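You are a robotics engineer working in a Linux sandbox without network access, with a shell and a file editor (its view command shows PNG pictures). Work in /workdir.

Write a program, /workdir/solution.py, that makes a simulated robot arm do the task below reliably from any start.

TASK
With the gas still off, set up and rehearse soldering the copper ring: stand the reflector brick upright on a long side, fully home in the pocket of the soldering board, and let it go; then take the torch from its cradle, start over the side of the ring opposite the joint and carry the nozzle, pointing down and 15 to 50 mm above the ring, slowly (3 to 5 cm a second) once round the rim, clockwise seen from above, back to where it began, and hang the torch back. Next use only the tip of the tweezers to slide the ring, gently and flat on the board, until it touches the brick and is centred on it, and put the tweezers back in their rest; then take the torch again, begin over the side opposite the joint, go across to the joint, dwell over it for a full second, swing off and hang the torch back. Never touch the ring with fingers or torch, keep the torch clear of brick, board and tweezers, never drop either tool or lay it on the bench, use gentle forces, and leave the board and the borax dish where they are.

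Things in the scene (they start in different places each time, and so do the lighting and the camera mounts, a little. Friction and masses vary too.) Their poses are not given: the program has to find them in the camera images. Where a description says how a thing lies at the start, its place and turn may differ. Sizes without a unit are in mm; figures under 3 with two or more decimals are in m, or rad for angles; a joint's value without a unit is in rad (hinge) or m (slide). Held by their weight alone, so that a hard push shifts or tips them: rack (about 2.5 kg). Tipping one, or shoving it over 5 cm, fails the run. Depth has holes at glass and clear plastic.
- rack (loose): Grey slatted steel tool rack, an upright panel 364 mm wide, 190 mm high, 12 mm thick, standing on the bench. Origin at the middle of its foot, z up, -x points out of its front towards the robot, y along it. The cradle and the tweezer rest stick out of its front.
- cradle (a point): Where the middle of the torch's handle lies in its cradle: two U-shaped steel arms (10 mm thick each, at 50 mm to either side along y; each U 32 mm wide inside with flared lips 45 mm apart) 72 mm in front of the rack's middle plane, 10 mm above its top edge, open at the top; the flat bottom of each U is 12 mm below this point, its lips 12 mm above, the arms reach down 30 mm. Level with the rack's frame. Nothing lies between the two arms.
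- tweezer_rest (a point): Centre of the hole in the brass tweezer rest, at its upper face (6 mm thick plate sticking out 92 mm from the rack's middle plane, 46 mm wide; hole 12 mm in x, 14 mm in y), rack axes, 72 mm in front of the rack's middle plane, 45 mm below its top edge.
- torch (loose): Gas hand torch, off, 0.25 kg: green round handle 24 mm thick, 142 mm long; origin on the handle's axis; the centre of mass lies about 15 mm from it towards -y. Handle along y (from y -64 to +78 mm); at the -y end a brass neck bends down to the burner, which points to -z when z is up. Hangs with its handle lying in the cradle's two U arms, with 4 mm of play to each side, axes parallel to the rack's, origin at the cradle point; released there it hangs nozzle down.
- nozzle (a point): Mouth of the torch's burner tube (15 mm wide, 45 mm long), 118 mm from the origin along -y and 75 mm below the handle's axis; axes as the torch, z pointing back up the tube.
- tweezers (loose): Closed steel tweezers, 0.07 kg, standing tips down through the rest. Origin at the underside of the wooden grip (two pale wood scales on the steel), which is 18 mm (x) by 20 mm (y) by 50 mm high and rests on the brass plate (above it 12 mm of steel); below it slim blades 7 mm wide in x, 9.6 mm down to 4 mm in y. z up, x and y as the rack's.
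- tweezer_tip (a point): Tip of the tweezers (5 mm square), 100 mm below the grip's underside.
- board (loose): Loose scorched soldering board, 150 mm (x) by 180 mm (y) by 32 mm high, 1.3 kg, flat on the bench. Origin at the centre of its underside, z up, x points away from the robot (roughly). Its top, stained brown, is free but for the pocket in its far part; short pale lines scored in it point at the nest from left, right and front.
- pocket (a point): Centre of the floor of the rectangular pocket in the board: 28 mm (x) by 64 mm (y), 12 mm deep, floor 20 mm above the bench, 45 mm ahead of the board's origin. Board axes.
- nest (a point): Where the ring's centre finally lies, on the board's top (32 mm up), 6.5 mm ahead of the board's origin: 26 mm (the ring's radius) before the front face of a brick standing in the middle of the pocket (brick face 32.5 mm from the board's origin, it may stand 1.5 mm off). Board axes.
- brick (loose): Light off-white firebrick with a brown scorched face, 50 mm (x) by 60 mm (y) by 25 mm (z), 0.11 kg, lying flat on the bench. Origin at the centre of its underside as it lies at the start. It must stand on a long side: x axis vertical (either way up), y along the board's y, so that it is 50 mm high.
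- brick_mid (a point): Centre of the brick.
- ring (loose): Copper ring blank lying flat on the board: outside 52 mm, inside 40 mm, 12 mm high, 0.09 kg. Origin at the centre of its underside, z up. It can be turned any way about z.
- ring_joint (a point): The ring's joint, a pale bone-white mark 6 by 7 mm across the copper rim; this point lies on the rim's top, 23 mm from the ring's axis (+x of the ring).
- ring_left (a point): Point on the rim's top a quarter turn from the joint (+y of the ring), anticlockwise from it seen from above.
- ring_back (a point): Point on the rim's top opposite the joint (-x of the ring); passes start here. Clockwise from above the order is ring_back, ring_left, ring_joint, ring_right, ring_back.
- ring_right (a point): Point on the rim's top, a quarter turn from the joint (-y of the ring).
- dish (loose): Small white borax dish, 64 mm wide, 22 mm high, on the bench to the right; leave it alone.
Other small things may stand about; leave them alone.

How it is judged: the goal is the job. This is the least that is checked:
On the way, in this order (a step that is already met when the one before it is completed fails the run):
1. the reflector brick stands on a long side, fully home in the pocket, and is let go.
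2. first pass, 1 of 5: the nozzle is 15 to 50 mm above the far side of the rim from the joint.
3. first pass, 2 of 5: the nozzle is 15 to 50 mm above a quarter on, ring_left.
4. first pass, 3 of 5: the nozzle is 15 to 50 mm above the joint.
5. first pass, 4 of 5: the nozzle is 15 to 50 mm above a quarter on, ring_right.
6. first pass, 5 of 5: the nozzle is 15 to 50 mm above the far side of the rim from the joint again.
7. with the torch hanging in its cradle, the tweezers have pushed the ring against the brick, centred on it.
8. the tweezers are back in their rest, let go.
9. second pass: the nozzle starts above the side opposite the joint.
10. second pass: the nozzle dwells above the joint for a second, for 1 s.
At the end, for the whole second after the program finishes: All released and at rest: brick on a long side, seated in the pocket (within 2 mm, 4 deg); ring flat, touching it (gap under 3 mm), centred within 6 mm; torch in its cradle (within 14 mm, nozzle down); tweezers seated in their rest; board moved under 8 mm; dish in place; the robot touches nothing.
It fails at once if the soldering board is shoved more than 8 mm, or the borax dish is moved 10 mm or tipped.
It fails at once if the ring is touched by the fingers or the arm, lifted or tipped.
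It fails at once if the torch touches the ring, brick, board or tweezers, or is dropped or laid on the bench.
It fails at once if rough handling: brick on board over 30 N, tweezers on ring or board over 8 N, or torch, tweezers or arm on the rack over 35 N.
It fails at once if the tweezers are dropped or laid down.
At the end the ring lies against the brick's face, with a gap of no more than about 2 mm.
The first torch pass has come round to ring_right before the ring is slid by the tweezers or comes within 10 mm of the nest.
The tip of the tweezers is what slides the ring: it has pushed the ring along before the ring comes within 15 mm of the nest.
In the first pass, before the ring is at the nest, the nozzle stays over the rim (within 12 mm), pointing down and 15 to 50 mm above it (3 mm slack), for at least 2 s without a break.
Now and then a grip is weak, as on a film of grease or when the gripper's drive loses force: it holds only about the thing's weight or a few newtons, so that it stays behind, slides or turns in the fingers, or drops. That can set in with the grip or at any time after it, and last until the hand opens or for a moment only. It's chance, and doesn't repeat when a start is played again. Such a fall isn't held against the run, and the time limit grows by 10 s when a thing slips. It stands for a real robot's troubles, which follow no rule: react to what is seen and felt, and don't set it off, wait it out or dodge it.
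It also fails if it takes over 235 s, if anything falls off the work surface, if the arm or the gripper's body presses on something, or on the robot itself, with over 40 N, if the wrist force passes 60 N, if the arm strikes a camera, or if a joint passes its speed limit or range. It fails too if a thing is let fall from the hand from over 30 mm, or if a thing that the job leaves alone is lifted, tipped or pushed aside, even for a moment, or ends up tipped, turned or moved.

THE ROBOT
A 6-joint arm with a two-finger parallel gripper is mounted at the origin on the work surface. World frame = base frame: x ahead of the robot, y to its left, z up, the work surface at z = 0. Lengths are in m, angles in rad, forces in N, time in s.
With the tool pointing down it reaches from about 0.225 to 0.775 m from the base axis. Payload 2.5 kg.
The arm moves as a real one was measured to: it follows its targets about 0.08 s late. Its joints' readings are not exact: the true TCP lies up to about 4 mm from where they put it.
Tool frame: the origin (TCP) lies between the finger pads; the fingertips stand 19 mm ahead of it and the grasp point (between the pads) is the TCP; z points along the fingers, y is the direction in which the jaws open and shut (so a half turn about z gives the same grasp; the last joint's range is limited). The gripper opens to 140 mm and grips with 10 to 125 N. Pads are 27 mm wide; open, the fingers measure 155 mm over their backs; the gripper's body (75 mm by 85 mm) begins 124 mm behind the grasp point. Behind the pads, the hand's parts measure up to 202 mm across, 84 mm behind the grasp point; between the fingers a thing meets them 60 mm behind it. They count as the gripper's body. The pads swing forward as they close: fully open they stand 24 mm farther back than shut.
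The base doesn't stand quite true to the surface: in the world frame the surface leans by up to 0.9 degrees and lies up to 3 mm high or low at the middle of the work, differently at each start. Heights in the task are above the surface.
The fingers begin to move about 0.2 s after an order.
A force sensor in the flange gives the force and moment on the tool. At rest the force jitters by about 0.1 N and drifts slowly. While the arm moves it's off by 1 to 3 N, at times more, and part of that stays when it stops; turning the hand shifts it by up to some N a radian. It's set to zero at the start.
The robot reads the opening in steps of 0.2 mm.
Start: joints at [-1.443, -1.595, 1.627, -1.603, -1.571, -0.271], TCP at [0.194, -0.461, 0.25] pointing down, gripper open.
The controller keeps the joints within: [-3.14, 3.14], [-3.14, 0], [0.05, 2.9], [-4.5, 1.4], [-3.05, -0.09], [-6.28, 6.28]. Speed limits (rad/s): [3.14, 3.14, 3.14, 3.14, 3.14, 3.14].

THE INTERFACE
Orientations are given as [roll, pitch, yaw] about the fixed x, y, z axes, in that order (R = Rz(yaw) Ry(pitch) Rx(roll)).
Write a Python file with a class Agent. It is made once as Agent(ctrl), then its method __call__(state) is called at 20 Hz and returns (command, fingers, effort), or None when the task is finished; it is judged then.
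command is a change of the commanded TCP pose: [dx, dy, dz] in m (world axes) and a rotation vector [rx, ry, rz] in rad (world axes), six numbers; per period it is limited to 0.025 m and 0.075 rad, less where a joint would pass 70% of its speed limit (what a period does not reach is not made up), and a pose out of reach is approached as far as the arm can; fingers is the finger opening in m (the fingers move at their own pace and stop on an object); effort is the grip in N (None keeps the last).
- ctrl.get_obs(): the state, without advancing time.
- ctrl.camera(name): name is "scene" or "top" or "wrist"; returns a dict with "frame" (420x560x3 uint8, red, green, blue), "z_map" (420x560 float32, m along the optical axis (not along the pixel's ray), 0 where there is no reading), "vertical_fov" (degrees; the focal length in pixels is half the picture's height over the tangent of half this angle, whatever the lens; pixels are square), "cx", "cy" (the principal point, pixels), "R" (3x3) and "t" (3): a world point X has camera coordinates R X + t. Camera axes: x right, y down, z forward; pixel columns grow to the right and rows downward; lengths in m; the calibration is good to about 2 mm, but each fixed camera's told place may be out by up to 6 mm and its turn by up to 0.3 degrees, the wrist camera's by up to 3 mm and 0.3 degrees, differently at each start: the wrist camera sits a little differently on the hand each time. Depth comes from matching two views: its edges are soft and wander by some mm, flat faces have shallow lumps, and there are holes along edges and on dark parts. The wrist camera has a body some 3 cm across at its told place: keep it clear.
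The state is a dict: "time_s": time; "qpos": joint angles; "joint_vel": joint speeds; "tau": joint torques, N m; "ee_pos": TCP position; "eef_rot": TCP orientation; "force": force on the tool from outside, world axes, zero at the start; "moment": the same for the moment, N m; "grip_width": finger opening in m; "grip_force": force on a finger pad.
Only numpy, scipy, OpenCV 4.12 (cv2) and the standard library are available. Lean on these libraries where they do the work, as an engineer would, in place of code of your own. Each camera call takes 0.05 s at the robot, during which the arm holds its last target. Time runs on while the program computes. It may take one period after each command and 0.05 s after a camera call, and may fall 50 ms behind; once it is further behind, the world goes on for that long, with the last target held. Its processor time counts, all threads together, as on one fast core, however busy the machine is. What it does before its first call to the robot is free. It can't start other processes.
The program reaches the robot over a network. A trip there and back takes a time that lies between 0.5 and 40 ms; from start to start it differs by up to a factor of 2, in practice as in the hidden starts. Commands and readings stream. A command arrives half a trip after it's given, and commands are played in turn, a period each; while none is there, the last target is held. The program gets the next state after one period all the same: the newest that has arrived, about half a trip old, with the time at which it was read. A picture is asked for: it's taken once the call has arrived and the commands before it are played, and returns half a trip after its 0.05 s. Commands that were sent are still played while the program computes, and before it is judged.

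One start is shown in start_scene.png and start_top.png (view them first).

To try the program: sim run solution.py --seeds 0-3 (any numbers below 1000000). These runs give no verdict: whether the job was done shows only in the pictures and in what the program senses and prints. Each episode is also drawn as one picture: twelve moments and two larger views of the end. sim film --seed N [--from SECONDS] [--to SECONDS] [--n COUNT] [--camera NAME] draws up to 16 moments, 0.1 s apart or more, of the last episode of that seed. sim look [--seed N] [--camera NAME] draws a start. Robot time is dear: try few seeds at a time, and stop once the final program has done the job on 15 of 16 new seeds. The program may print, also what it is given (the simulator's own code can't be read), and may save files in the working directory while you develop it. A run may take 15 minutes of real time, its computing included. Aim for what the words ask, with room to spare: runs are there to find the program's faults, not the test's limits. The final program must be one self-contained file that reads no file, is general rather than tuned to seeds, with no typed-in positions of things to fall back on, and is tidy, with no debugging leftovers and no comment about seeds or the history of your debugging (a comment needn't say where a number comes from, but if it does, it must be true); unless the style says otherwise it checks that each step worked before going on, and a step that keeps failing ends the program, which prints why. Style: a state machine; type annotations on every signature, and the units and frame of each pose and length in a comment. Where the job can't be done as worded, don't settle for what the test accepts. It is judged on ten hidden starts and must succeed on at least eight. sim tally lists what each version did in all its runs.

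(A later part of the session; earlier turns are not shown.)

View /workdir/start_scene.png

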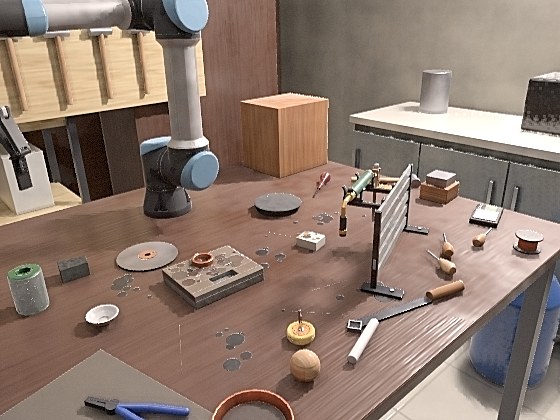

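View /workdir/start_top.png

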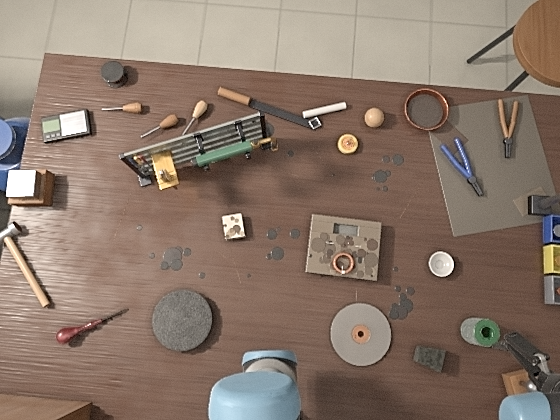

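View /workdir/pics/part_1_10.png

```bash
cd /workdir; python3 - <<'E'
from sv import *
a,v=agent_at(27414,4);ob=a.obstacles(a.brick)
L=pickle.load(open('data/run_27414.pkl','rb'))
T=apply(a.torch.pose,TORCH.skin)
for st,c,cur,h in L[::2]:
    if 5.5<st['time_s']<7.6 or 11.3<st['time_s']<14.2 or 18.2<st['time_s']<21.8:
        H=from_coords(c);P=apply(inv(H),T);D=hand_shape(.086).distance(P);print(round(st['time_s'],2),round(a.clearance(H,.086,ob)*1e3),round(D.min()*1e3),(P[D.argmin()]*1e3).round(),st['force'].round(1))
r=[]
for k in (1,3,4,5,7,8): x,v=load(27414,k);r.append(viz.rgb(x['shot']))
cv2.imwrite('m.png',viz.grid([r[:3],r[3:]]))
E
```

View /workdir/m.png

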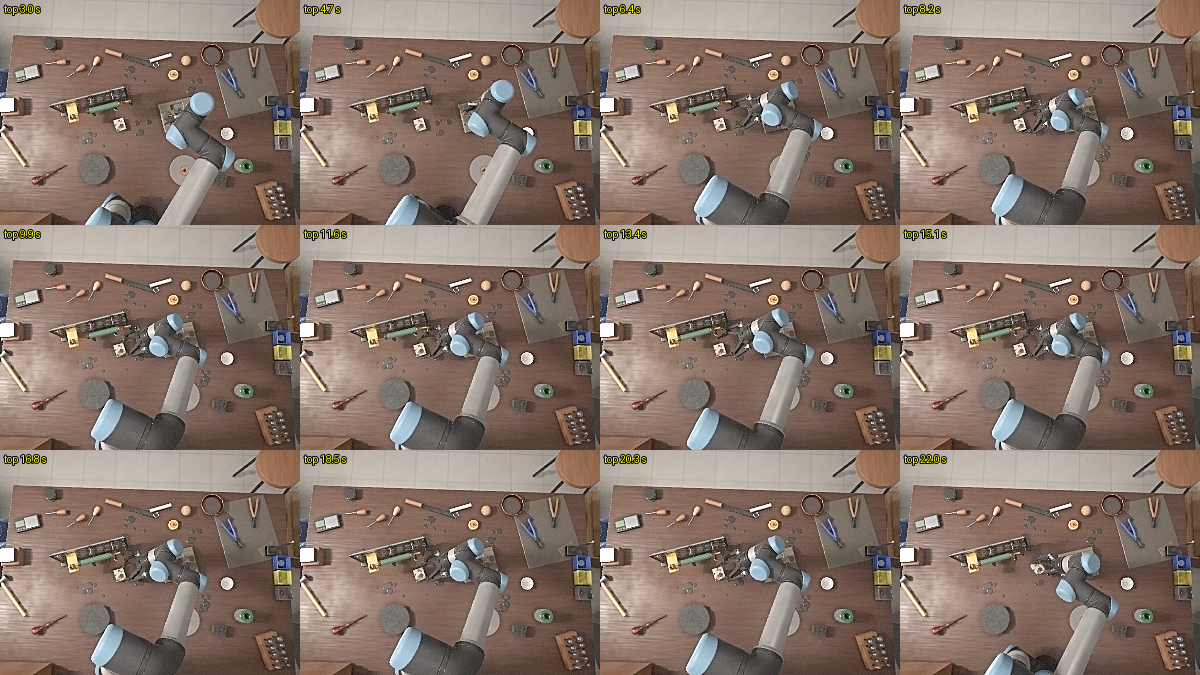

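```text
5.58 47 52 [-54. -81.  21.] [-0.3 -0.1  0.6]
5.67 42 42 [-50. -71.  14.] [-0.9 -0.8  0. ]
5.78 34 34 [-44. -66.   6.] [-0.   0.   0.1]
5.88 26 26 [-38. -62.  -3.] [-0.4  0.6  0.4]
5.97 19 19 [-31. -63. -12.] [-0.8  0.6  0.1]
6.08 13 13 [-26. -62. -22.] [-1.3  0.4  1.4]
6.17 9 9 [-23. -58. -33.] [-0.8 -1.   1. ]
6.28 6 6 [-20. -59. -43.] [ 0.1 -0.5  1.3]
6.38 3 3 [-22. -64. -56.] [-0.2  1.   0. ]
6.47 1 0 [-19. -64. -57.] [-0.8  0.2  1.7]
6.58 1 0 [-19. -64. -58.] [-0.5  0.7  1.2]
6.67 0 0 [-19. -64. -58.] [-0.2  0.4  1.5]
6.78 0 0 [-19. -64. -58.] [-0.4  0.4  1.5]
6.92 0 0 [-17. -64. -57.] [-0.1  0.5  1.9]
7.03 -1 -1 [-18. -64. -60.] [-0.2  0.4  1.7]
7.12 -1 -1 [-18. -64. -67.] [ 0.1 -0.1  2. ]
7.22 0 0 [-19. -63. -75.] [ 0.1 -0.3  1.9]
7.33 0 0 [-19. -62. -83.] [-0.   1.   2.3]
7.42 0 0 [-19. -62. -91.] [-0.6  0.4  1.8]
7.53 0 0 [-19. -62. -99.] [-1.2  0.5  2.3]
11.32 0 0 [ -19.  -62. -126.] [-1.1  0.7  1.4]
11.43 -3 -3 [ -16.  -62. -122.] [-1.   0.8  1. ]
11.53 -8 -8 [ -11.  -63. -114.] [-0.6  0.6  0.4]
11.62 -14 -14 [  -5.  -59. -104.] [-0.3  0.3  1.3]
11.72 -17 -17 [ -1. -57. -94.] [-0.8  0.2  1. ]
11.82 -19 -19 [ -0. -55. -84.] [-1.  -0.9 -1.7]
11.93 -18 -18 [ -1. -56. -82.] [-0.5  0.6  0.3]
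12.03 -18 -18 [ -1. -56. -81.] [-0.   0.3  1.6]
12.12 -18 -18 [ -1. -56. -80.] [-0.1  0.5  1.5]
12.22 -18 -18 [ -1. -56. -80.] [-0.1  0.5  1.4]
12.32 -18 -18 [ -1. -56. -80.] [-0.3  0.9  1.6]
12.43 -18 -18 [ -1. -56. -80.] [-0.3  0.7  1.6]
12.53 -18 -18 [ -1. -56. -80.] [-0.3  0.7  1.7]
13.33 -18 -18 [ -1. -56. -80.] [-0.4  0.7  1.6]
13.43 -18 -18 [ -1. -56. -76.] [-0.5  1.3  1.6]
13.53 -15 -15 [ -4. -57. -73.] [-0.5  2.3  2.2]
13.63 -8 -8 [-11. -63. -67.] [-0.9  0.7  2. ]
13.73 -2 -2 [-16. -62. -59.] [-0.3  0.4  0.8]
13.83 0 0 [-19. -62. -57.] [ 0.4 -0.3  1.4]
13.93 0 0 [-19. -62. -57.] [-0.1  0.5  1.8]
14.03 0 0 [-19. -62. -57.] [-0.1  0.7  2.1]
14.18 0 0 [-19. -62. -57.] [-0.1  0.7  1.8]
18.25 -6 -6 [ -13.  -63. -121.] [-0.9  0.5  0.4]
18.35 -7 -7 [ -12.  -63. -120.] [-0.6  0.7 -0.1]
18.45 -11 -11 [  -8.  -59. -115.] [-1.4  0.7 -0.1]
18.55 -16 -16 [  -3.  -57. -107.] [-1.2  0.3 -1. ]
18.65 -18 -18 [  0. -56. -99.] [-0.9  0.6 -0.3]
18.75 -17 -18 [  0. -56. -98.] [-0.5  1.4 -0.3]
18.85 -18 -18 [  1. -56. -98.] [-0.6  1.1  0.4]
18.95 -18 -18 [  -1.  -55. -100.] [-1.   0.7  0.8]
19.05 -18 -18 [  -1.  -55. -100.] [-0.9  0.8  0.5]
19.15 -18 -18 [  -1.  -55. -100.] [-1.   0.7  0.2]
20.98 -18 -18 [ -1. -56. -99.] [-0.9  0.6  0.6]
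21.08 -18 -18 [ -1. -56. -97.] [-0.8  1.2  0.7]
21.18 -16 -16 [  2. -58. -88.] [-0.5  1.   0.2]
21.28 -13 -14 [  4. -60. -76.] [-0.6  0.9  0.2]
21.38 -10 -10 [  0. -64. -69.] [-1.1  0.2  0.2]
21.48 -6 -6 [ -3. -67. -63.] [ 0.3  0.9 -1. ]
21.58 -1 -1 [ -3. -73. -59.] [ 0.5  1.  -0.1]
21.68 5 5 [-12. -78. -55.] [-0.9  2.2 -1.2]
21.78 12 12 [-10. -85. -52.] [-0.6 -0.1 -2.3]
```

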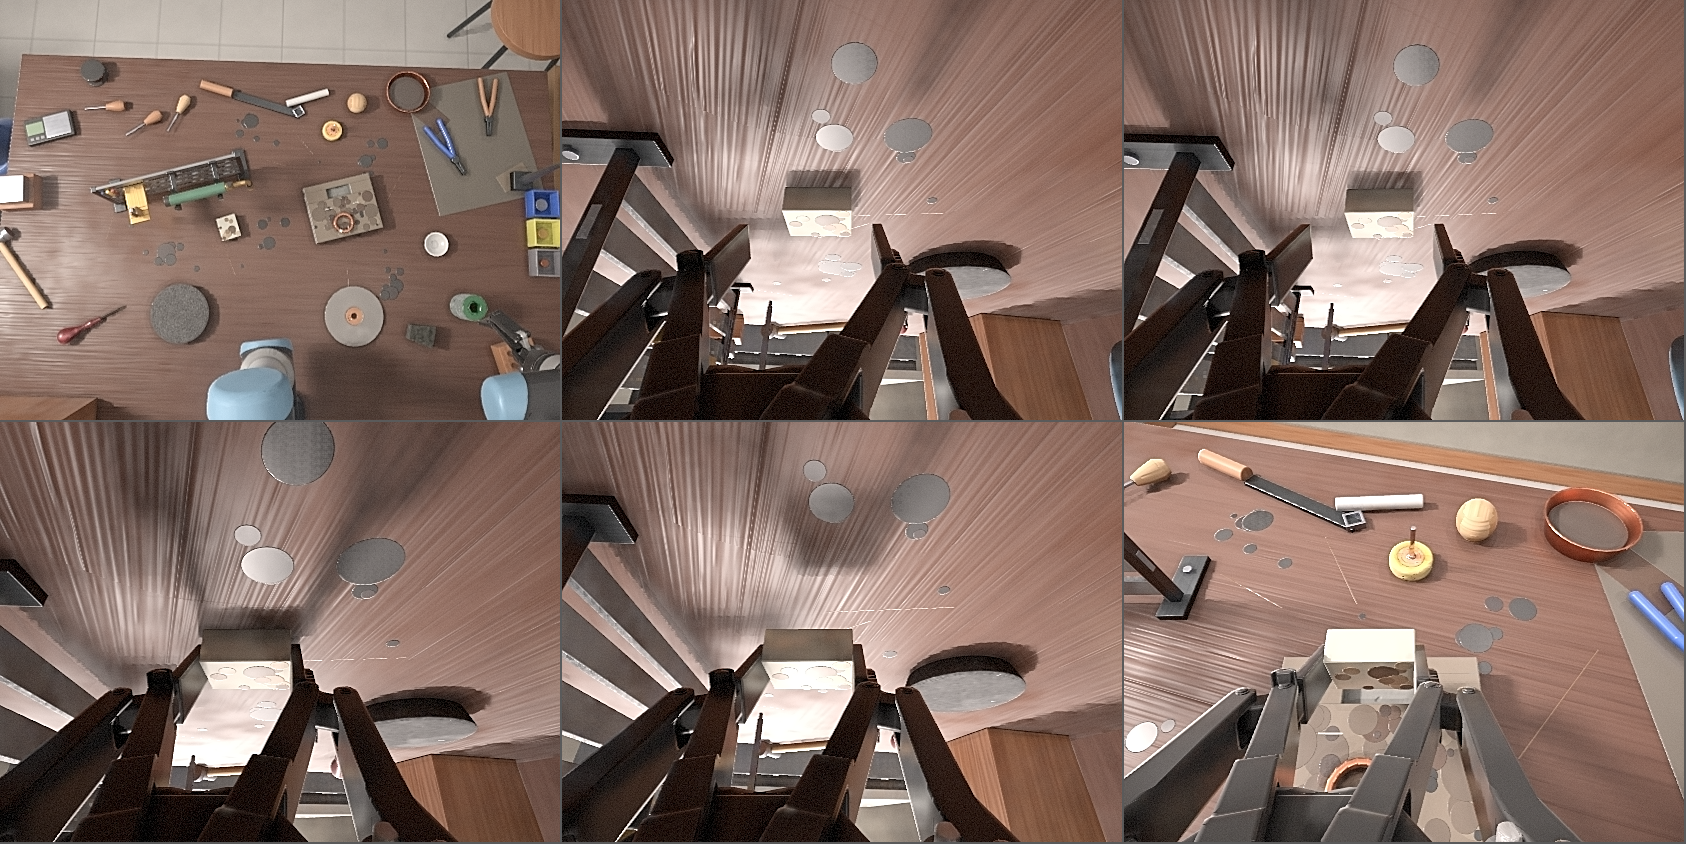

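```bash
cd /workdir; python3 - <<'E'
from ed import *
e=Ed('p2.py')
e.rep('''# ------------------------------------------------------------------------------- state machine''','''def way_out(hand: Pose) -> list[Pose]:
    """World poses by which the hand leaves a grasp: a little way up, then back along its axis."""
    return [raised(hand, 0.025), raised(hand, 0.025) @ shift(z=-0.045)]


# ------------------------------------------------------------------------------- state machine''')
e.between("            back = goal @ shift(z=-STANDOFF)\n            ways","        rooms = [",'''            ways = [goal, goal @ shift(z=-STANDOFF / 2), goal @ shift(z=-STANDOFF), *way_out(goal)]
            gaps = [self.clearance(way, grasp.opening, obstacles) for way in ways]
            if min(gaps) < 0:
                return -np.inf
            return (min(*gaps, over_bench + 0.01, 0.012) + 0.1 * np.mean(gaps)
                    - 0.002 * goal[2, 2] - grasp.handicap)

''')
e.rep("yield from self.move(raised(self.hand(), 0.05) @ shift(z=-0.02), speed=0.12)","yield from self.move(*way_out(self.hand()), speed=0.12)")
e.between("        lifted = shift(*(0.125","        return was_home\n\n    def before",'''        if was_home and thing is not self.brick:
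            lifted = shift(*(0.125 if thing is self.tweezers else 0.05) * up) @ start
            yield from self.move(lifted, speed=0.1)
            yield from self.move(self.before_rack(lifted), speed=0.18)
        else:
            yield from self.move(*way_out(start), speed=0.1)
''')
e.between("        least = 0.06\n","    def step_to(",'''        margins = np.where(obstacles[:, 2] > 0.1, 0.006, 0)  # what is up there is easily knocked
        least = 0.06
        for shape, pose in parts:
            points = apply(inv(pose), obstacles)
            close = shape.boxed(points, least + 0.006)
            least = np.min(shape.distance(points[close]) - margins[close], initial=least)
        return float(least)

''')
e.rep('''            return wanted - self.clearance(hand, opening, obstacles)
''','''            gap = self.clearance(hand, opening, obstacles)
            return wanted - gap if gap > 0 else np.inf
''')
e.rep("if lack < least:","if lack < least - 0.002:")
e.rep("least, best = 0.02, None","least, best = np.inf, None")
e.between("        yaw = bearing((inv(self.bench) @ self.brick_spot)","        goal = goals[",'''        spot = self.free_spot()
        goals = [spot @ shift(z=BRICK_HALF[0 if side % 2 else 2]) @ turn(z=about)
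                 @ turn(y=side * np.pi / 2) @ inv(self.in_hand)
                 for side in range(4) for about in (-np.pi / 2, np.pi / 2)]
''')
e.rep("Set the brick down where it first lay, on whichever face suits the hand.","Set the brick down in the open, on whichever long face suits the hand.")
e.rep("        self.brick_spot = np.eye(4)  # the brick's world pose as it lay at the start\n","")
e.rep("        self.brick_spot = self.brick.pose\n","")
e.rep("    def brick_over_seat(",'''    def free_spot(self) -> Pose:
        """World pose of the emptiest place on the bench ahead of the base, x pointing outwards."""
        spots = [turn(z=angle) @ shift(radius)
                 for radius in np.arange(0.36, 0.5, 0.02) for angle in np.arange(-0.6, 0.61, 0.05)]
        room = KDTree(self.obstacles()[:, :2]).query([spot[:2, 3] for spot in spots])[0]
        return self.bench @ spots[np.argmax(room)]

    def brick_over_seat(''')
e.rep("[turn(y=roll) for roll in (-1.5, 0, 1.5)],\n                           50,","rolled, 50,")
e.rep("        on_side = [","        rolled = [turn(y=roll) for roll in np.radians(np.arange(0, 360, 45))]\n        on_side = [")
e=Ed('p1.py')
e.rep('''    def near(self, points: Array, reach: float) -> Array:
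        """Mask of the points that lie inside the shape or within `reach` (m) of it."""
        mask = np.all((points > self.bounds[0] - reach) & (points < self.bounds[1] + reach), axis=1)
''','''    def boxed(self, points: Array, reach: float) -> Array:
        """Mask of the points that lie within the shape's bounds, widened by `reach` (m)."""
        return np.all((points > self.bounds[0] - reach) & (points < self.bounds[1] + reach), axis=1)

    def near(self, points: Array, reach: float) -> Array:
        """Mask of the points that lie inside the shape or within `reach` (m) of it."""
        mask = self.boxed(points, reach)
''')
E
sh mk.sh; python3 t5.py 23541 54 torch
cat > mock.py <<'E'
"""kinematic dry run of the planner over synthetic layouts"""
import os;os.environ['OMP_NUM_THREADS']='1';os.environ['OPENBLAS_NUM_THREADS']='1'
import solution as S,io,contextlib,pickle,sys,time
from solution import *
from multiprocessing import Pool
CL=pickle.load(open('clutter.pkl','rb'))
class M(Agent):
    def survey(s):
        yield from s.wait(.1);return State.INSPECT_BOARD
    def inspect_board(s):
        yield from s.travel(s.board@shift(-.04,0,.15)@DOWN);return s.next_job()
    def look(s): return None
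    def see_hold(s,v): pass
    def see_board(s,v): pass
    def see_rack(s,v): pass
    def locate(s,t,v): t.home=s.is_home(t)
    def see_work(s,v): pass
    def stroke(s,way,length,speed):
        yield from super().stroke(way,length,speed);s.ring=s.ring+way*length;s.ring[0]=min(s.ring[0],.0065)
    def grip(s,t):
        s.w=s.grasp.width-.0015;s.used.append((t.name,round(s.grasp.handicap,3),round(np.degrees(np.arccos(-s.hand()[2,2])))))
        yield from super().grip(t)
S.find_joint=lambda *a:np.random.uniform(0,6.28)
def layout(k):
    r=np.random.default_rng(k);u=r.uniform
    while 1:
        board=shift(u(.455,.565),u(-.225,-.075))@turn(z=u(-.37,.37));rack=shift(u(.545,.66),u(.25,.35))@turn(z=u(.15,.52))
        brick=shift(u(.39,.48),u(0.0,.175),.0125)@turn(z=np.pi/2+u(-.55,.55))
        if BOARD.distance(apply(inv(board)@brick,BRICK.skin)).min()>.02: return board,rack,brick,np.array([u(-.045,-.02),u(-.018,.018),RIM_TOP])
def run(k,prep=None):
    a=M(None);a.used=[];a.w=0;a.board,a.rack,a.brick.pose,a.ring=layout(k);a.clutter=CL
    a.torch.pose=a.rack@CRADLE;a.tweezers.pose=a.rack@REST
    if prep: prep(a,k)
    H=shift(.194,-.461,.25)@turn(z=-1.172)@DOWN;t=0;out=io.StringIO();gap=(1,0);t0=time.time();ymax=0;vmax=0;Wp=None
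    with contextlib.redirect_stdout(out):
      while t<300:
        st=dict(time_s=t,force=np.zeros(3),ee_pos=H[:3,3],eef_rot=Rotation.from_matrix(H[:3,:3]).as_euler('xyz'),grip_width=a.opening if a.opening>0 else a.w,grip_force=50.)
        if a(st) is None: break
        H=a.hand();t+=.05;ymax=max(ymax,abs(a.coords[3]))
        W=apply(H,(0,0,-.3246));q1=bearing(W)-np.arcsin(min(.1333/norm(W[:2]),1))
        if Wp is not None: vmax=max(vmax,abs(q1-Wp)/.05)
        Wp=q1
        if round(t*20)%2==0 and a.brick.home==False or round(t*20)%6==0:
            P=np.vstack([apply(x.pose,x.shape.skin) for x in (a.torch,a.tweezers) if x.home and not a.brick.home]+[apply(a.board@shift(*a.ring),RING.skin),apply(a.rack,RACK.skin[::4])])
            P=apply(inv(H),P);hs=hand_shape(st['grip_width']);P=P[hs.boxed(P,.03)]
            if len(P): gap=min(gap,(round(hs.distance(P).min(),4),round(t,1)))
            if wrist_shape(H) is None: gap=min(gap,(-1,round(t,1)))
    return k,round(t),gap,a.used[:-3],round(ymax,1),round(vmax,1),out.getvalue()
if __name__=='__main__':
    with Pool(4) as p: R=p.map(run,range(int(sys.argv[1]),int(sys.argv[2])))
    for r in R:
        if r[6].count('\n')>1 or r[2][0]<.007 or r[3]!=[('brick',0,45)]: print(r)
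    print('t',np.percentile([r[1] for r in R],[0,50,100]),'gap',np.percentile([r[2][0] for r in R],[0,10,50]),'yaw',max(r[4] for r in R),'q1v',max(r[5] for r in R))
E
python3 -c "
from sv import *
x,v=load(27414,4);pickle.dump(x['clutter'],open('clutter.pkl','wb'));print(x['clutter'].shape)"; time python3 mock.py 0 120
```

```text
True 0.8538706302642822
[393.9   5.1  11.2 179.9  53.9 -88.4] 0.9898167006109979 [np.int64(2328)]
[408.9   5.6  21.7 180.    0.1   1.7] 0.020110167375354666 0.0049596121948389145
[389.    5.   21.7 180.    0.1   1.7] 0.023678685993151333 0.004708020518740402
[369.    4.4  21.7 180.    0.1   1.7] 0.028458018929636265 0.004456428842641899
(5783, 3)
(0, 85, (np.float64(0.0196), 18.9), [('brick', 0.0, 45), ('brick', 0.0, 0)], np.float64(3.5), np.float64(0.5), '21.0 s, SEAT_BRICK: the brick did not settle in place\n42.2 s, SEAT_BRICK: the brick did not settle in place\n56.3 s, SEAT_BRICK: the brick did not settle in place\n70.5 s, SEAT_BRICK: the brick did not settle in place\n84.6 s, SEAT_BRICK: the brick did not settle in place\nGiving up: SEAT_BRICK has failed 5 times.\n')
(1, 85, (np.float64(0.0348), 19.0), [('brick', 0.0, 45), ('brick', 0.0, 0)], np.float64(3.4), np.float64(0.6), '21.1 s, SEAT_BRICK: the brick did not settle in place\n42.3 s, SEAT_BRICK: the brick did not settle in place\n56.4 s, SEAT_BRICK: the brick did not settle in place\n70.6 s, SEAT_BRICK: the brick did not settle in place\n84.7 s, SEAT_BRICK: the brick did not settle in place\nGiving up: SEAT_BRICK has failed 5 times.\n')
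(2, 79, (np.float64(0.0277), 19.4), [('brick', 0.0, 45), ('brick', 0.0, 0)], np.float64(1.8), np.float64(0.5), '21.5 s, SEAT_BRICK: the brick did not settle in place\n37.0 s, SEAT_BRICK: the brick did not settle in place\n51.1 s, SEAT_BRICK: the brick did not settle in place\n65.2 s, SEAT_BRICK: the brick did not settle in place\n79.4 s, SEAT_BRICK: the brick did not settle in place\nGiving up: SEAT_BRICK has failed 5 times.\n')
(3, 79, (np.float64(0.0345), 18.8), [('brick', 0.0, 45), ('brick', 0.0, 0)], np.float64(1.3), np.float64(0.5), '20.9 s, SEAT_BRICK: the brick did not settle in place\n36.4 s, SEAT_BRICK: the brick did not settle in place\n50.5 s, SEAT_BRICK: the brick did not settle in place\n64.6 s, SEAT_BRICK: the brick did not settle in place\n78.8 s, SEAT_BRICK: the brick did not settle in place\nGiving up: SEAT_BRICK has failed 5 times.\n')
(4, 85, (np.float64(0.0251), 19.0), [('brick', 0.0, 45), ('brick', 0.0, 0)], np.float64(2.8), np.float64(0.5), '21.1 s, SEAT_BRICK: the brick did not settle in place\n42.3 s, SEAT_BRICK: the brick did not settle in place\n56.5 s, SEAT_BRICK: the brick did not settle in place\n70.6 s, SEAT_BRICK: the brick did not settle in place\n84.8 s, SEAT_BRICK: the brick did not settle in place\nGiving up: SEAT_BRICK has failed 5 times.\n')
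(5, 85, (np.float64(0.0217), 19.0), [('brick', 0.0, 45), ('brick', 0.0, 0)], np.float64(3.3), np.float64(0.5), '21.1 s, SEAT_BRICK: the brick did not settle in place\n42.3 s, SEAT_BRICK: the brick did not settle in place\n56.5 s, SEAT_BRICK: the brick did not settle in place\n70.6 s, SEAT_BRICK: the brick did not settle in place\n84.8 s, SEAT_BRICK: the brick did not settle in place\nGiving up: SEAT_BRICK has failed 5 times.\n')
(6, 84, (np.float64(0.0311), 18.7), [('brick', 0.0, 45), ('brick', 0.0, 0)], np.float64(3.2), np.float64(0.5), '20.8 s, SEAT_BRICK: the brick did not settle in place\n42.0 s, SEAT_BRICK: the brick did not settle in place\n56.1 s, SEAT_BRICK: the brick did not settle in place\n70.3 s, SEAT_BRICK: the brick did not settle in place\n84.4 s, SEAT_BRICK: the brick did not settle in place\nGiving up: SEAT_BRICK has failed 5 times.\n')
(7, 85, (np.float64(0.0282), 19.1), [('brick', 0.0, 45), ('brick', 0.0, 0)], np.float64(2.9), np.float64(0.6), '21.2 s, SEAT_BRICK: the brick did not settle in place\n42.4 s, SEAT_BRICK: the brick did not settle in place\n56.5 s, SEAT_BRICK: the brick did not settle in place\n70.7 s, SEAT_BRICK: the brick did not settle in place\n84.8 s, SEAT_BRICK: the brick did not settle in place\nGiving up: SEAT_BRICK has failed 5 times.\n')
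(8, 79, (np.float64(0.0272), 18.6), [('brick', 0.0, 45), ('brick', 0.0, 0)], np.float64(1.5), np.float64(0.5), '20.7 s, SEAT_BRICK: the brick did not settle in place\n36.2 s, SEAT_BRICK: the brick did not settle in place\n50.3 s, SEAT_BRICK: the brick did not settle in place\n64.4 s, SEAT_BRICK: the brick did not settle in place\n78.6 s, SEAT_BRICK: the brick did not settle in place\nGiving up: SEAT_BRICK has failed 5 times.\n')
(9, 85, (np.float64(0.031), 19.7), [('brick', 0.0, 45), ('brick', 0.0, 0)], np.float64(3.2), np.float64(0.5), '21.8 s, SEAT_BRICK: the brick did not settle in place\n43.0 s, SEAT_BRICK: the brick did not settle in place\n57.2 s, SEAT_BRICK: the brick did not settle in place\n71.3 s, SEAT_BRICK: the brick did not settle in place\n85.5 s, SEAT_BRICK: the brick did not settle in place\nGiving up: SEAT_BRICK has failed 5 times.\n')
(10, 80, (np.float64(0.0192), 20.3), [('brick', 0.0, 45), ('brick', 0.0, 0)], np.float64(1.7), np.float64(0.5), '22.4 s, SEAT_BRICK: the brick did not settle in place\n37.8 s, SEAT_BRICK: the brick did not settle in place\n52.0 s, SEAT_BRICK: the brick did not settle in place\n66.1 s, SEAT_BRICK: the brick did not settle in place\n80.3 s, SEAT_BRICK: the brick did not settle in place\nGiving up: SEAT_BRICK has failed 5 times.\n')
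(11, 84, (np.float64(0.0263), 18.6), [('brick', 0.0, 45), ('brick', 0.0, 0)], np.float64(3.2), np.float64(0.6), '20.7 s, SEAT_BRICK: the brick did not settle in place\n41.9 s, SEAT_BRICK: the brick did not settle in place\n56.0 s, SEAT_BRICK: the brick did not settle in place\n70.2 s, SEAT_BRICK: the brick did not settle in place\n84.3 s, SEAT_BRICK: the brick did not settle in place\nGiving up: SEAT_BRICK has failed 5 times.\n')
(12, 85, (np.float64(0.0279), 4.9), [('brick', 0.0, 45), ('brick', 0.0, 0)], np.float64(3.1), np.float64(0.7), '2.3 s, TAKE_BRICK: there is no clear way for the hand\n21.8 s, SEAT_BRICK: the brick did not settle in place\n43.0 s, SEAT_BRICK: the brick did not settle in place\n57.1 s, SEAT_BRICK: the brick did not settle in place\n71.3 s, SEAT_BRICK: the brick did not settle in place\n85.4 s, SEAT_BRICK: the brick did not settle in place\nGiving up: SEAT_BRICK has failed 5 times.\n')
(13, 86, (np.float64(0.0255), 19.8), [('brick', 0.0, 45), ('brick', 0.0, 0)], np.float64(3.4), np.float64(0.5), '21.9 s, SEAT_BRICK: the brick did not settle in place\n43.1 s, SEAT_BRICK: the brick did not settle in place\n57.3 s, SEAT_BRICK: the brick did not settle in place\n71.4 s, SEAT_BRICK: the brick did not settle in place\n85.6 s, SEAT_BRICK: the brick did not settle in place\nGiving up: SEAT_BRICK has failed 5 times.\n')
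(14, 79, (np.float64(0.0265), 19.2), [('brick', 0.0, 45), ('brick', 0.0, 0)], np.float64(1.6), np.float64(0.5), '21.3 s, SEAT_BRICK: the brick did not settle in place\n36.8 s, SEAT_BRICK: the brick did not settle in place\n50.9 s, SEAT_BRICK: the brick did not settle in place\n65.0 s, SEAT_BRICK: the brick did not settle in place\n79.2 s, SEAT_BRICK: the brick did not settle in place\nGiving up: SEAT_BRICK has failed 5 times.\n')
(15, 85, (np.float64(0.0193), 19.4), [('brick', 0.0, 45), ('brick', 0.0, 0)], np.float64(3.3), np.float64(0.6), '21.5 s, SEAT_BRICK: the brick did not settle in place\n42.7 s, SEAT_BRICK: the brick did not settle in place\n56.8 s, SEAT_BRICK: the brick did not settle in place\n71.0 s, SEAT_BRICK: the brick did not settle in place\n85.1 s, SEAT_BRICK: the brick did not settle in place\nGiving up: SEAT_BRICK has failed 5 times.\n')
(16, 85, (np.float64(0.0215), 19.2), [('brick', 0.0, 45), ('brick', 0.0, 0)], np.float64(3.4), np.float64(0.5), '21.3 s, SEAT_BRICK: the brick did not settle in place\n42.5 s, SEAT_BRICK: the brick did not settle in place\n56.7 s, SEAT_BRICK: the brick did not settle in place\n70.8 s, SEAT_BRICK: the brick did not settle in place\n85.0 s, SEAT_BRICK: the brick did not settle in place\nGiving up: SEAT_BRICK has failed 5 times.\n')
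(17, 79, (np.float64(0.0348), 18.8), [('brick', 0.0, 45), ('brick', 0.0, 0)], np.float64(1.3), np.float64(0.5), '20.8 s, SEAT_BRICK: the brick did not settle in place\n36.3 s, SEAT_BRICK: the brick did not settle in place\n50.4 s, SEAT_BRICK: the brick did not settle in place\n64.5 s, SEAT_BRICK: the brick did not settle in place\n78.7 s, SEAT_BRICK: the brick did not settle in place\nGiving up: SEAT_BRICK has failed 5 times.\n')
(18, 85, (np.float64(0.0342), 19.0), [('brick', 0.0, 45), ('brick', 0.0, 0)], np.float64(3.3), np.float64(0.6), '21.1 s, SEAT_BRICK: the brick did not settle in place\n42.3 s, SEAT_BRICK: the brick did not settle in place\n56.4 s, SEAT_BRICK: the brick did not settle in place\n70.6 s, SEAT_BRICK: the brick did not settle in place\n84.7 s, SEAT_BRICK: the brick did not settle in place\nGiving up: SEAT_BRICK has failed 5 times.\n')
(19, 85, (np.float64(0.0186), 19.5), [('brick', 0.0, 45), ('brick', 0.0, 0)], np.float64(3.3), np.float64(0.6), '21.6 s, SEAT_BRICK: the brick did not settle in place\n42.8 s, SEAT_BRICK: the brick did not settle in place\n56.9 s, SEAT_BRICK: the brick did not settle in place\n71.1 s, SEAT_BRICK: the brick did not settle in place\n85.2 s, SEAT_BRICK: the brick did not settle in place\nGiving up: SEAT_BRICK has failed 5 times.\n')
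(20, 105, (np.float64(0.0298), 18.6), [('brick', 0.0, 45), ('brick', 0.0, 0)], np.float64(3.4), np.float64(0.6), '20.7 s, SEAT_BRICK: the brick did not settle in place\n41.9 s, SEAT_BRICK: the brick did not settle in place\n62.9 s, SEAT_BRICK: the brick did not settle in place\n83.9 s, SEAT_BRICK: the brick did not settle in place\n104.9 s, SEAT_BRICK: the brick did not settle in place\nGiving up: SEAT_BRICK has failed 5 times.\n')
(21, 85, (np.float64(0.0237), 18.8), [('brick', 0.0, 45), ('brick', 0.0, 0)], np.float64(3.0), np.float64(0.5), '20.9 s, SEAT_BRICK: the brick did not settle in place\n42.1 s, SEAT_BRICK: the brick did not settle in place\n56.2 s, SEAT_BRICK: the brick did not settle in place\n70.4 s, SEAT_BRICK: the brick did not settle in place\n84.5 s, SEAT_BRICK: the brick did not settle in place\nGiving up: SEAT_BRICK has failed 5 times.\n')
(22, 85, (np.float64(0.0286), 19.0), [('brick', 0.0, 45), ('brick', 0.0, 0)], np.float64(3.4), np.float64(0.5), '21.2 s, SEAT_BRICK: the brick did not settle in place\n42.4 s, SEAT_BRICK: the brick did not settle in place\n56.5 s, SEAT_BRICK: the brick did not settle in place\n70.7 s, SEAT_BRICK: the brick did not settle in place\n84.8 s, SEAT_BRICK: the brick did not settle in place\nGiving up: SEAT_BRICK has failed 5 times.\n')
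(23, 86, (np.float64(0.0294), 19.8), [('brick', 0.0, 45), ('brick', 0.0, 0)], np.float64(3.4), np.float64(0.6), '21.9 s, SEAT_BRICK: the brick did not settle in place\n43.1 s, SEAT_BRICK: the brick did not settle in place\n57.2 s, SEAT_BRICK: the brick did not settle in place\n71.4 s, SEAT_BRICK: the brick did not settle in place\n85.5 s, SEAT_BRICK: the brick did not settle in place\nGiving up: SEAT_BRICK has failed 5 times.\n')
(24, 79, (np.float64(0.0227), 18.7), [('brick', 0.0, 45), ('brick', 0.0, 0)], np.float64(1.3), np.float64(0.6), '20.8 s, SEAT_BRICK: the brick did not settle in place\n36.2 s, SEAT_BRICK: the brick did not settle in place\n50.3 s, SEAT_BRICK: the brick did not settle in place\n64.5 s, SEAT_BRICK: the brick did not settle in place\n78.6 s, SEAT_BRICK: the brick did not settle in place\nGiving up: SEAT_BRICK has failed 5 times.\n')
(25, 85, (np.float64(0.032), 18.9), [('brick', 0.0, 45), ('brick', 0.0, 0)], np.float64(3.4), np.float64(0.5), '21.0 s, SEAT_BRICK: the brick did not settle in place\n42.2 s, SEAT_BRICK: the brick did not settle in place\n56.4 s, SEAT_BRICK: the brick did not settle in place\n70.5 s, SEAT_BRICK: the brick did not settle in place\n84.7 s, SEAT_BRICK: the brick did not settle in place\nGiving up: SEAT_BRICK has failed 5 times.\n')
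(26, 84, (np.float64(0.0344), 18.6), [('brick', 0.0, 45), ('brick', 0.0, 0)], np.float64(3.5), np.float64(0.5), '20.7 s, SEAT_BRICK: the brick did not settle in place\n41.9 s, SEAT_BRICK: the brick did not settle in place\n56.0 s, SEAT_BRICK: the brick did not settle in place\n70.2 s, SEAT_BRICK: the brick did not settle in place\n84.3 s, SEAT_BRICK: the brick did not settle in place\nGiving up: SEAT_BRICK has failed 5 times.\n')
(27, 85, (np.float64(0.0217), 19.2), [('brick', 0.0, 45), ('brick', 0.0, 0)], np.float64(3.4), np.float64(0.5), '21.3 s, SEAT_BRICK: the brick did not settle in place\n42.5 s, SEAT_BRICK: the brick did not settle in place\n56.6 s, SEAT_BRICK: the brick did not settle in place\n70.8 s, SEAT_BRICK: the brick did not settle in place\n84.9 s, SEAT_BRICK: the brick did not settle in place\nGiving up: SEAT_BRICK has failed 5 times.\n')
(28, 4, (1, 0), [], np.float64(1.2), np.float64(0.6), '2.7 s, TAKE_BRICK: the hand has no way to get at the brick\n3.0 s, TAKE_BRICK: the hand has no way to get at the brick\n3.3 s, TAKE_BRICK: the hand has no way to get at the brick\n3.6 s, TAKE_BRICK: the hand has no way to get at the brick\n3.9 s, TAKE_BRICK: the hand has no way to get at the brick\nGiving up: TAKE_BRICK has failed 5 times.\n')
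(29, 79, (np.float64(0.0315), 19.5), [('brick', 0.0, 45), ('brick', 0.0, 0)], np.float64(2.1), np.float64(0.6), '21.6 s, SEAT_BRICK: the brick did not settle in place\n37.0 s, SEAT_BRICK: the brick did not settle in place\n51.1 s, SEAT_BRICK: the brick did not settle in place\n65.3 s, SEAT_BRICK: the brick did not settle in place\n79.4 s, SEAT_BRICK: the brick did not settle in place\nGiving up: SEAT_BRICK has failed 5 times.\n')
(30, 79, (np.float64(0.0256), 18.7), [('brick', 0.0, 45), ('brick', 0.0, 0)], np.float64(1.7), np.float64(0.6), '20.8 s, SEAT_BRICK: the brick did not settle in place\n36.3 s, SEAT_BRICK: the brick did not settle in place\n50.4 s, SEAT_BRICK: the brick did not settle in place\n64.5 s, SEAT_BRICK: the brick did not settle in place\n78.7 s, SEAT_BRICK: the brick did not settle in place\nGiving up: SEAT_BRICK has failed 5 times.\n')
(31, 79, (np.float64(0.0329), 18.6), [('brick', 0.0, 45), ('brick', 0.0, 0)], np.float64(1.2), np.float64(0.5), '20.7 s, SEAT_BRICK: the brick did not settle in place\n36.1 s, SEAT_BRICK: the brick did not settle in place\n50.2 s, SEAT_BRICK: the brick did not settle in place\n64.4 s, SEAT_BRICK: the brick did not settle in place\n78.5 s, SEAT_BRICK: the brick did not settle in place\nGiving up: SEAT_BRICK has failed 5 times.\n')
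(32, 79, (np.float64(0.0285), 18.6), [('brick', 0.0, 45), ('brick', 0.0, 0)], np.float64(1.2), np.float64(0.6), '20.7 s, SEAT_BRICK: the brick did not settle in place\n36.2 s, SEAT_BRICK: the brick did not settle in place\n50.3 s, SEAT_BRICK: the brick did not settle in place\n64.4 s, SEAT_BRICK: the brick did not settle in place\n78.6 s, SEAT_BRICK: the brick did not settle in place\nGiving up: SEAT_BRICK has failed 5 times.\n')
(33, 85, (np.float64(0.0269), 19.7), [('brick', 0.0, 45), ('brick', 0.0, 0)], np.float64(2.8), np.float64(0.6), '21.8 s, SEAT_BRICK: the brick did not settle in place\n43.0 s, SEAT_BRICK: the brick did not settle in place\n57.2 s, SEAT_BRICK: the brick did not settle in place\n71.3 s, SEAT_BRICK: the brick did not settle in place\n85.5 s, SEAT_BRICK: the brick did not settle in place\nGiving up: SEAT_BRICK has failed 5 times.\n')
< truncated lines 41-92 >
(86, 85, (np.float64(0.0283), 19.1), [('brick', 0.0, 45), ('brick', 0.0, 0)], np.float64(3.2), np.float64(0.5), '21.2 s, SEAT_BRICK: the brick did not settle in place\n42.4 s, SEAT_BRICK: the brick did not settle in place\n56.6 s, SEAT_BRICK: the brick did not settle in place\n70.7 s, SEAT_BRICK: the brick did not settle in place\n84.9 s, SEAT_BRICK: the brick did not settle in place\nGiving up: SEAT_BRICK has failed 5 times.\n')
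(87, 85, (np.float64(0.0288), 19.0), [('brick', 0.0, 45), ('brick', 0.0, 0)], np.float64(3.4), np.float64(0.6), '21.1 s, SEAT_BRICK: the brick did not settle in place\n42.3 s, SEAT_BRICK: the brick did not settle in place\n56.4 s, SEAT_BRICK: the brick did not settle in place\n70.6 s, SEAT_BRICK: the brick did not settle in place\n84.7 s, SEAT_BRICK: the brick did not settle in place\nGiving up: SEAT_BRICK has failed 5 times.\n')
(88, 85, (np.float64(0.0347), 19.6), [('brick', 0.0, 45), ('brick', 0.0, 0)], np.float64(3.0), np.float64(0.6), '21.7 s, SEAT_BRICK: the brick did not settle in place\n42.9 s, SEAT_BRICK: the brick did not settle in place\n57.0 s, SEAT_BRICK: the brick did not settle in place\n71.2 s, SEAT_BRICK: the brick did not settle in place\n85.3 s, SEAT_BRICK: the brick did not settle in place\nGiving up: SEAT_BRICK has failed 5 times.\n')
(89, 85, (np.float64(0.0344), 19.5), [('brick', 0.0, 45), ('brick', 0.0, 0)], np.float64(3.0), np.float64(0.6), '21.6 s, SEAT_BRICK: the brick did not settle in place\n42.8 s, SEAT_BRICK: the brick did not settle in place\n57.0 s, SEAT_BRICK: the brick did not settle in place\n71.1 s, SEAT_BRICK: the brick did not settle in place\n85.3 s, SEAT_BRICK: the brick did not settle in place\nGiving up: SEAT_BRICK has failed 5 times.\n')
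(90, 79, (np.float64(0.0339), 19.2), [('brick', 0.0, 45), ('brick', 0.0, 0)], np.float64(1.7), np.float64(0.6), '21.3 s, SEAT_BRICK: the brick did not settle in place\n36.7 s, SEAT_BRICK: the brick did not settle in place\n50.8 s, SEAT_BRICK: the brick did not settle in place\n65.0 s, SEAT_BRICK: the brick did not settle in place\n79.1 s, SEAT_BRICK: the brick did not settle in place\nGiving up: SEAT_BRICK has failed 5 times.\n')
(91, 79, (np.float64(0.0252), 19.5), [('brick', 0.0, 45), ('brick', 0.0, 0)], np.float64(1.7), np.float64(0.6), '21.6 s, SEAT_BRICK: the brick did not settle in place\n37.1 s, SEAT_BRICK: the brick did not settle in place\n51.2 s, SEAT_BRICK: the brick did not settle in place\n65.3 s, SEAT_BRICK: the brick did not settle in place\n79.5 s, SEAT_BRICK: the brick did not settle in place\nGiving up: SEAT_BRICK has failed 5 times.\n')
(92, 85, (np.float64(0.0334), 19.1), [('brick', 0.0, 45), ('brick', 0.0, 0)], np.float64(3.3), np.float64(0.6), '21.2 s, SEAT_BRICK: the brick did not settle in place\n42.4 s, SEAT_BRICK: the brick did not settle in place\n56.6 s, SEAT_BRICK: the brick did not settle in place\n70.7 s, SEAT_BRICK: the brick did not settle in place\n84.9 s, SEAT_BRICK: the brick did not settle in place\nGiving up: SEAT_BRICK has failed 5 times.\n')
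(93, 85, (np.float64(0.0329), 18.9), [('brick', 0.0, 45), ('brick', 0.0, 0)], np.float64(3.2), np.float64(0.5), '21.0 s, SEAT_BRICK: the brick did not settle in place\n42.2 s, SEAT_BRICK: the brick did not settle in place\n56.3 s, SEAT_BRICK: the brick did not settle in place\n70.5 s, SEAT_BRICK: the brick did not settle in place\n84.6 s, SEAT_BRICK: the brick did not settle in place\nGiving up: SEAT_BRICK has failed 5 times.\n')
(94, 85, (np.float64(0.0232), 19.5), [('brick', 0.0, 45), ('brick', 0.0, 0)], np.float64(3.0), np.float64(0.6), '21.6 s, SEAT_BRICK: the brick did not settle in place\n42.8 s, SEAT_BRICK: the brick did not settle in place\n56.9 s, SEAT_BRICK: the brick did not settle in place\n71.1 s, SEAT_BRICK: the brick did not settle in place\n85.2 s, SEAT_BRICK: the brick did not settle in place\nGiving up: SEAT_BRICK has failed 5 times.\n')
(95, 79, (np.float64(0.0287), 18.8), [('brick', 0.0, 45), ('brick', 0.0, 0)], np.float64(1.2), np.float64(0.6), '20.9 s, SEAT_BRICK: the brick did not settle in place\n36.4 s, SEAT_BRICK: the brick did not settle in place\n50.5 s, SEAT_BRICK: the brick did not settle in place\n64.6 s, SEAT_BRICK: the brick did not settle in place\n78.8 s, SEAT_BRICK: the brick did not settle in place\nGiving up: SEAT_BRICK has failed 5 times.\n')
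(96, 85, (np.float64(0.0313), 19.6), [('brick', 0.0, 45), ('brick', 0.0, 0)], np.float64(3.2), np.float64(0.7), '21.7 s, SEAT_BRICK: the brick did not settle in place\n42.9 s, SEAT_BRICK: the brick did not settle in place\n57.1 s, SEAT_BRICK: the brick did not settle in place\n71.2 s, SEAT_BRICK: the brick did not settle in place\n85.4 s, SEAT_BRICK: the brick did not settle in place\nGiving up: SEAT_BRICK has failed 5 times.\n')
(97, 79, (np.float64(0.0222), 19.4), [('brick', 0.0, 45), ('brick', 0.0, 0)], np.float64(1.7), np.float64(0.5), '21.5 s, SEAT_BRICK: the brick did not settle in place\n37.0 s, SEAT_BRICK: the brick did not settle in place\n51.1 s, SEAT_BRICK: the brick did not settle in place\n65.2 s, SEAT_BRICK: the brick did not settle in place\n79.4 s, SEAT_BRICK: the brick did not settle in place\nGiving up: SEAT_BRICK has failed 5 times.\n')
(98, 85, (np.float64(0.0276), 19.5), [('brick', 0.0, 45), ('brick', 0.0, 0)], np.float64(3.5), np.float64(0.6), '21.6 s, SEAT_BRICK: the brick did not settle in place\n42.8 s, SEAT_BRICK: the brick did not settle in place\n56.9 s, SEAT_BRICK: the brick did not settle in place\n71.1 s, SEAT_BRICK: the brick did not settle in place\n85.2 s, SEAT_BRICK: the brick did not settle in place\nGiving up: SEAT_BRICK has failed 5 times.\n')
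(99, 85, (np.float64(0.0236), 19.1), [('brick', 0.0, 45), ('brick', 0.0, 0)], np.float64(3.2), np.float64(0.6), '21.2 s, SEAT_BRICK: the brick did not settle in place\n42.4 s, SEAT_BRICK: the brick did not settle in place\n56.5 s, SEAT_BRICK: the brick did not settle in place\n70.7 s, SEAT_BRICK: the brick did not settle in place\n84.8 s, SEAT_BRICK: the brick did not settle in place\nGiving up: SEAT_BRICK has failed 5 times.\n')
(100, 84, (np.float64(0.0233), 12.2), [('brick', 0.0, 45), ('brick', 0.0, 0)], np.float64(3.3), np.float64(0.5), '20.8 s, SEAT_BRICK: the brick did not settle in place\n42.0 s, SEAT_BRICK: the brick did not settle in place\n56.1 s, SEAT_BRICK: the brick did not settle in place\n70.3 s, SEAT_BRICK: the brick did not settle in place\n84.4 s, SEAT_BRICK: the brick did not settle in place\nGiving up: SEAT_BRICK has failed 5 times.\n')
(101, 85, (np.float64(0.0315), 18.8), [('brick', 0.0, 45), ('brick', 0.0, 0)], np.float64(2.9), np.float64(0.5), '20.9 s, SEAT_BRICK: the brick did not settle in place\n42.1 s, SEAT_BRICK: the brick did not settle in place\n56.2 s, SEAT_BRICK: the brick did not settle in place\n70.4 s, SEAT_BRICK: the brick did not settle in place\n84.5 s, SEAT_BRICK: the brick did not settle in place\nGiving up: SEAT_BRICK has failed 5 times.\n')
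(102, 85, (np.float64(0.0296), 19.3), [('brick', 0.0, 45), ('brick', 0.0, 0)], np.float64(2.9), np.float64(0.7), '21.4 s, SEAT_BRICK: the brick did not settle in place\n42.6 s, SEAT_BRICK: the brick did not settle in place\n56.7 s, SEAT_BRICK: the brick did not settle in place\n70.9 s, SEAT_BRICK: the brick did not settle in place\n85.0 s, SEAT_BRICK: the brick did not settle in place\nGiving up: SEAT_BRICK has failed 5 times.\n')
(103, 78, (np.float64(0.0309), 18.5), [('brick', 0.0, 45), ('brick', 0.0, 0)], np.float64(1.3), np.float64(0.5), '20.6 s, SEAT_BRICK: the brick did not settle in place\n36.1 s, SEAT_BRICK: the brick did not settle in place\n50.2 s, SEAT_BRICK: the brick did not settle in place\n64.3 s, SEAT_BRICK: the brick did not settle in place\n78.5 s, SEAT_BRICK: the brick did not settle in place\nGiving up: SEAT_BRICK has failed 5 times.\n')
(104, 85, (np.float64(0.0193), 18.9), [('brick', 0.0, 45), ('brick', 0.0, 0)], np.float64(3.4), np.float64(0.6), '21.0 s, SEAT_BRICK: the brick did not settle in place\n42.2 s, SEAT_BRICK: the brick did not settle in place\n56.3 s, SEAT_BRICK: the brick did not settle in place\n70.5 s, SEAT_BRICK: the brick did not settle in place\n84.6 s, SEAT_BRICK: the brick did not settle in place\nGiving up: SEAT_BRICK has failed 5 times.\n')
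(105, 85, (np.float64(0.0337), 19.2), [('brick', 0.0, 45), ('brick', 0.0, 0)], np.float64(3.4), np.float64(0.6), '21.3 s, SEAT_BRICK: the brick did not settle in place\n42.5 s, SEAT_BRICK: the brick did not settle in place\n56.6 s, SEAT_BRICK: the brick did not settle in place\n70.8 s, SEAT_BRICK: the brick did not settle in place\n84.9 s, SEAT_BRICK: the brick did not settle in place\nGiving up: SEAT_BRICK has failed 5 times.\n')
(106, 85, (np.float64(0.0347), 19.2), [('brick', 0.0, 45), ('brick', 0.0, 0)], np.float64(3.4), np.float64(0.5), '21.3 s, SEAT_BRICK: the brick did not settle in place\n42.5 s, SEAT_BRICK: the brick did not settle in place\n56.6 s, SEAT_BRICK: the brick did not settle in place\n70.8 s, SEAT_BRICK: the brick did not settle in place\n84.9 s, SEAT_BRICK: the brick did not settle in place\nGiving up: SEAT_BRICK has failed 5 times.\n')
(107, 79, (np.float64(0.0216), 19.4), [('brick', 0.0, 45), ('brick', 0.0, 0)], np.float64(1.9), np.float64(0.5), '21.5 s, SEAT_BRICK: the brick did not settle in place\n37.0 s, SEAT_BRICK: the brick did not settle in place\n51.1 s, SEAT_BRICK: the brick did not settle in place\n65.2 s, SEAT_BRICK: the brick did not settle in place\n79.4 s, SEAT_BRICK: the brick did not settle in place\nGiving up: SEAT_BRICK has failed 5 times.\n')
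(108, 85, (np.float64(0.0289), 19.7), [('brick', 0.0, 45), ('brick', 0.0, 0)], np.float64(3.4), np.float64(0.5), '21.8 s, SEAT_BRICK: the brick did not settle in place\n43.0 s, SEAT_BRICK: the brick did not settle in place\n57.1 s, SEAT_BRICK: the brick did not settle in place\n71.3 s, SEAT_BRICK: the brick did not settle in place\n85.4 s, SEAT_BRICK: the brick did not settle in place\nGiving up: SEAT_BRICK has failed 5 times.\n')
(109, 80, (np.float64(0.0165), 19.6), [('brick', 0.0, 45), ('brick', 0.0, 0)], np.float64(1.5), np.float64(0.6), '21.7 s, SEAT_BRICK: the brick did not settle in place\n37.1 s, SEAT_BRICK: the brick did not settle in place\n51.2 s, SEAT_BRICK: the brick did not settle in place\n65.4 s, SEAT_BRICK: the brick did not settle in place\n79.5 s, SEAT_BRICK: the brick did not settle in place\nGiving up: SEAT_BRICK has failed 5 times.\n')
(110, 86, (np.float64(0.0315), 19.9), [('brick', 0.0, 45), ('brick', 0.0, 0)], np.float64(3.3), np.float64(0.5), '21.9 s, SEAT_BRICK: the brick did not settle in place\n43.1 s, SEAT_BRICK: the brick did not settle in place\n57.3 s, SEAT_BRICK: the brick did not settle in place\n71.4 s, SEAT_BRICK: the brick did not settle in place\n85.6 s, SEAT_BRICK: the brick did not settle in place\nGiving up: SEAT_BRICK has failed 5 times.\n')
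(111, 79, (np.float64(0.0331), 19.1), [('brick', 0.0, 45), ('brick', 0.0, 0)], np.float64(1.8), np.float64(0.5), '21.2 s, SEAT_BRICK: the brick did not settle in place\n36.6 s, SEAT_BRICK: the brick did not settle in place\n50.7 s, SEAT_BRICK: the brick did not settle in place\n64.9 s, SEAT_BRICK: the brick did not settle in place\n79.0 s, SEAT_BRICK: the brick did not settle in place\nGiving up: SEAT_BRICK has failed 5 times.\n')
(112, 84, (np.float64(0.0194), 18.7), [('brick', 0.0, 45), ('brick', 0.0, 0)], np.float64(3.4), np.float64(0.5), '20.8 s, SEAT_BRICK: the brick did not settle in place\n42.0 s, SEAT_BRICK: the brick did not settle in place\n56.2 s, SEAT_BRICK: the brick did not settle in place\n70.3 s, SEAT_BRICK: the brick did not settle in place\n84.5 s, SEAT_BRICK: the brick did not settle in place\nGiving up: SEAT_BRICK has failed 5 times.\n')
(113, 85, (np.float64(0.0268), 19.0), [('brick', 0.0, 45), ('brick', 0.0, 0)], np.float64(3.4), np.float64(0.6), '21.1 s, SEAT_BRICK: the brick did not settle in place\n42.3 s, SEAT_BRICK: the brick did not settle in place\n56.4 s, SEAT_BRICK: the brick did not settle in place\n70.6 s, SEAT_BRICK: the brick did not settle in place\n84.7 s, SEAT_BRICK: the brick did not settle in place\nGiving up: SEAT_BRICK has failed 5 times.\n')
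(114, 85, (np.float64(0.0324), 19.5), [('brick', 0.0, 45), ('brick', 0.0, 0)], np.float64(3.2), np.float64(0.7), '21.6 s, SEAT_BRICK: the brick did not settle in place\n42.8 s, SEAT_BRICK: the brick did not settle in place\n56.9 s, SEAT_BRICK: the brick did not settle in place\n71.1 s, SEAT_BRICK: the brick did not settle in place\n85.2 s, SEAT_BRICK: the brick did not settle in place\nGiving up: SEAT_BRICK has failed 5 times.\n')
(115, 79, (np.float64(0.0269), 19.5), [('brick', 0.0, 45), ('brick', 0.0, 0)], np.float64(1.9), np.float64(0.5), '21.6 s, SEAT_BRICK: the brick did not settle in place\n37.0 s, SEAT_BRICK: the brick did not settle in place\n51.1 s, SEAT_BRICK: the brick did not settle in place\n65.3 s, SEAT_BRICK: the brick did not settle in place\n79.4 s, SEAT_BRICK: the brick did not settle in place\nGiving up: SEAT_BRICK has failed 5 times.\n')
(116, 85, (np.float64(0.0278), 19.7), [('brick', 0.0, 45), ('brick', 0.0, 0)], np.float64(2.8), np.float64(0.6), '21.8 s, SEAT_BRICK: the brick did not settle in place\n43.0 s, SEAT_BRICK: the brick did not settle in place\n57.1 s, SEAT_BRICK: the brick did not settle in place\n71.3 s, SEAT_BRICK: the brick did not settle in place\n85.4 s, SEAT_BRICK: the brick did not settle in place\nGiving up: SEAT_BRICK has failed 5 times.\n')
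(117, 79, (np.float64(0.0253), 19.4), [('brick', 0.0, 45), ('brick', 0.0, 0)], np.float64(1.9), np.float64(0.5), '21.5 s, SEAT_BRICK: the brick did not settle in place\n37.0 s, SEAT_BRICK: the brick did not settle in place\n51.1 s, SEAT_BRICK: the brick did not settle in place\n65.2 s, SEAT_BRICK: the brick did not settle in place\n79.4 s, SEAT_BRICK: the brick did not settle in place\nGiving up: SEAT_BRICK has failed 5 times.\n')
(118, 80, (np.float64(0.0166), 9.9), [('brick', 0.0, 45), ('brick', 0.0, 0)], np.float64(1.6), np.float64(0.6), '22.5 s, SEAT_BRICK: the brick did not settle in place\n37.9 s, SEAT_BRICK: the brick did not settle in place\n52.0 s, SEAT_BRICK: the brick did not settle in place\n66.2 s, SEAT_BRICK: the brick did not settle in place\n80.3 s, SEAT_BRICK: the brick did not settle in place\nGiving up: SEAT_BRICK has failed 5 times.\n')
(119, 79, (np.float64(0.0179), 19.4), [('brick', 0.0, 45), ('brick', 0.0, 0)], np.float64(1.5), np.float64(0.5), '21.5 s, SEAT_BRICK: the brick did not settle in place\n36.9 s, SEAT_BRICK: the brick did not settle in place\n51.0 s, SEAT_BRICK: the brick did not settle in place\n65.2 s, SEAT_BRICK: the brick did not settle in place\n79.3 s, SEAT_BRICK: the brick did not settle in place\nGiving up: SEAT_BRICK has failed 5 times.\n')
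t [  4.  85. 106.] gap [0.0165  0.02017 0.02785] yaw 3.5 q1v 0.9

real	0m50.113s
user	2m58.567s
sys	0m0.234s
```

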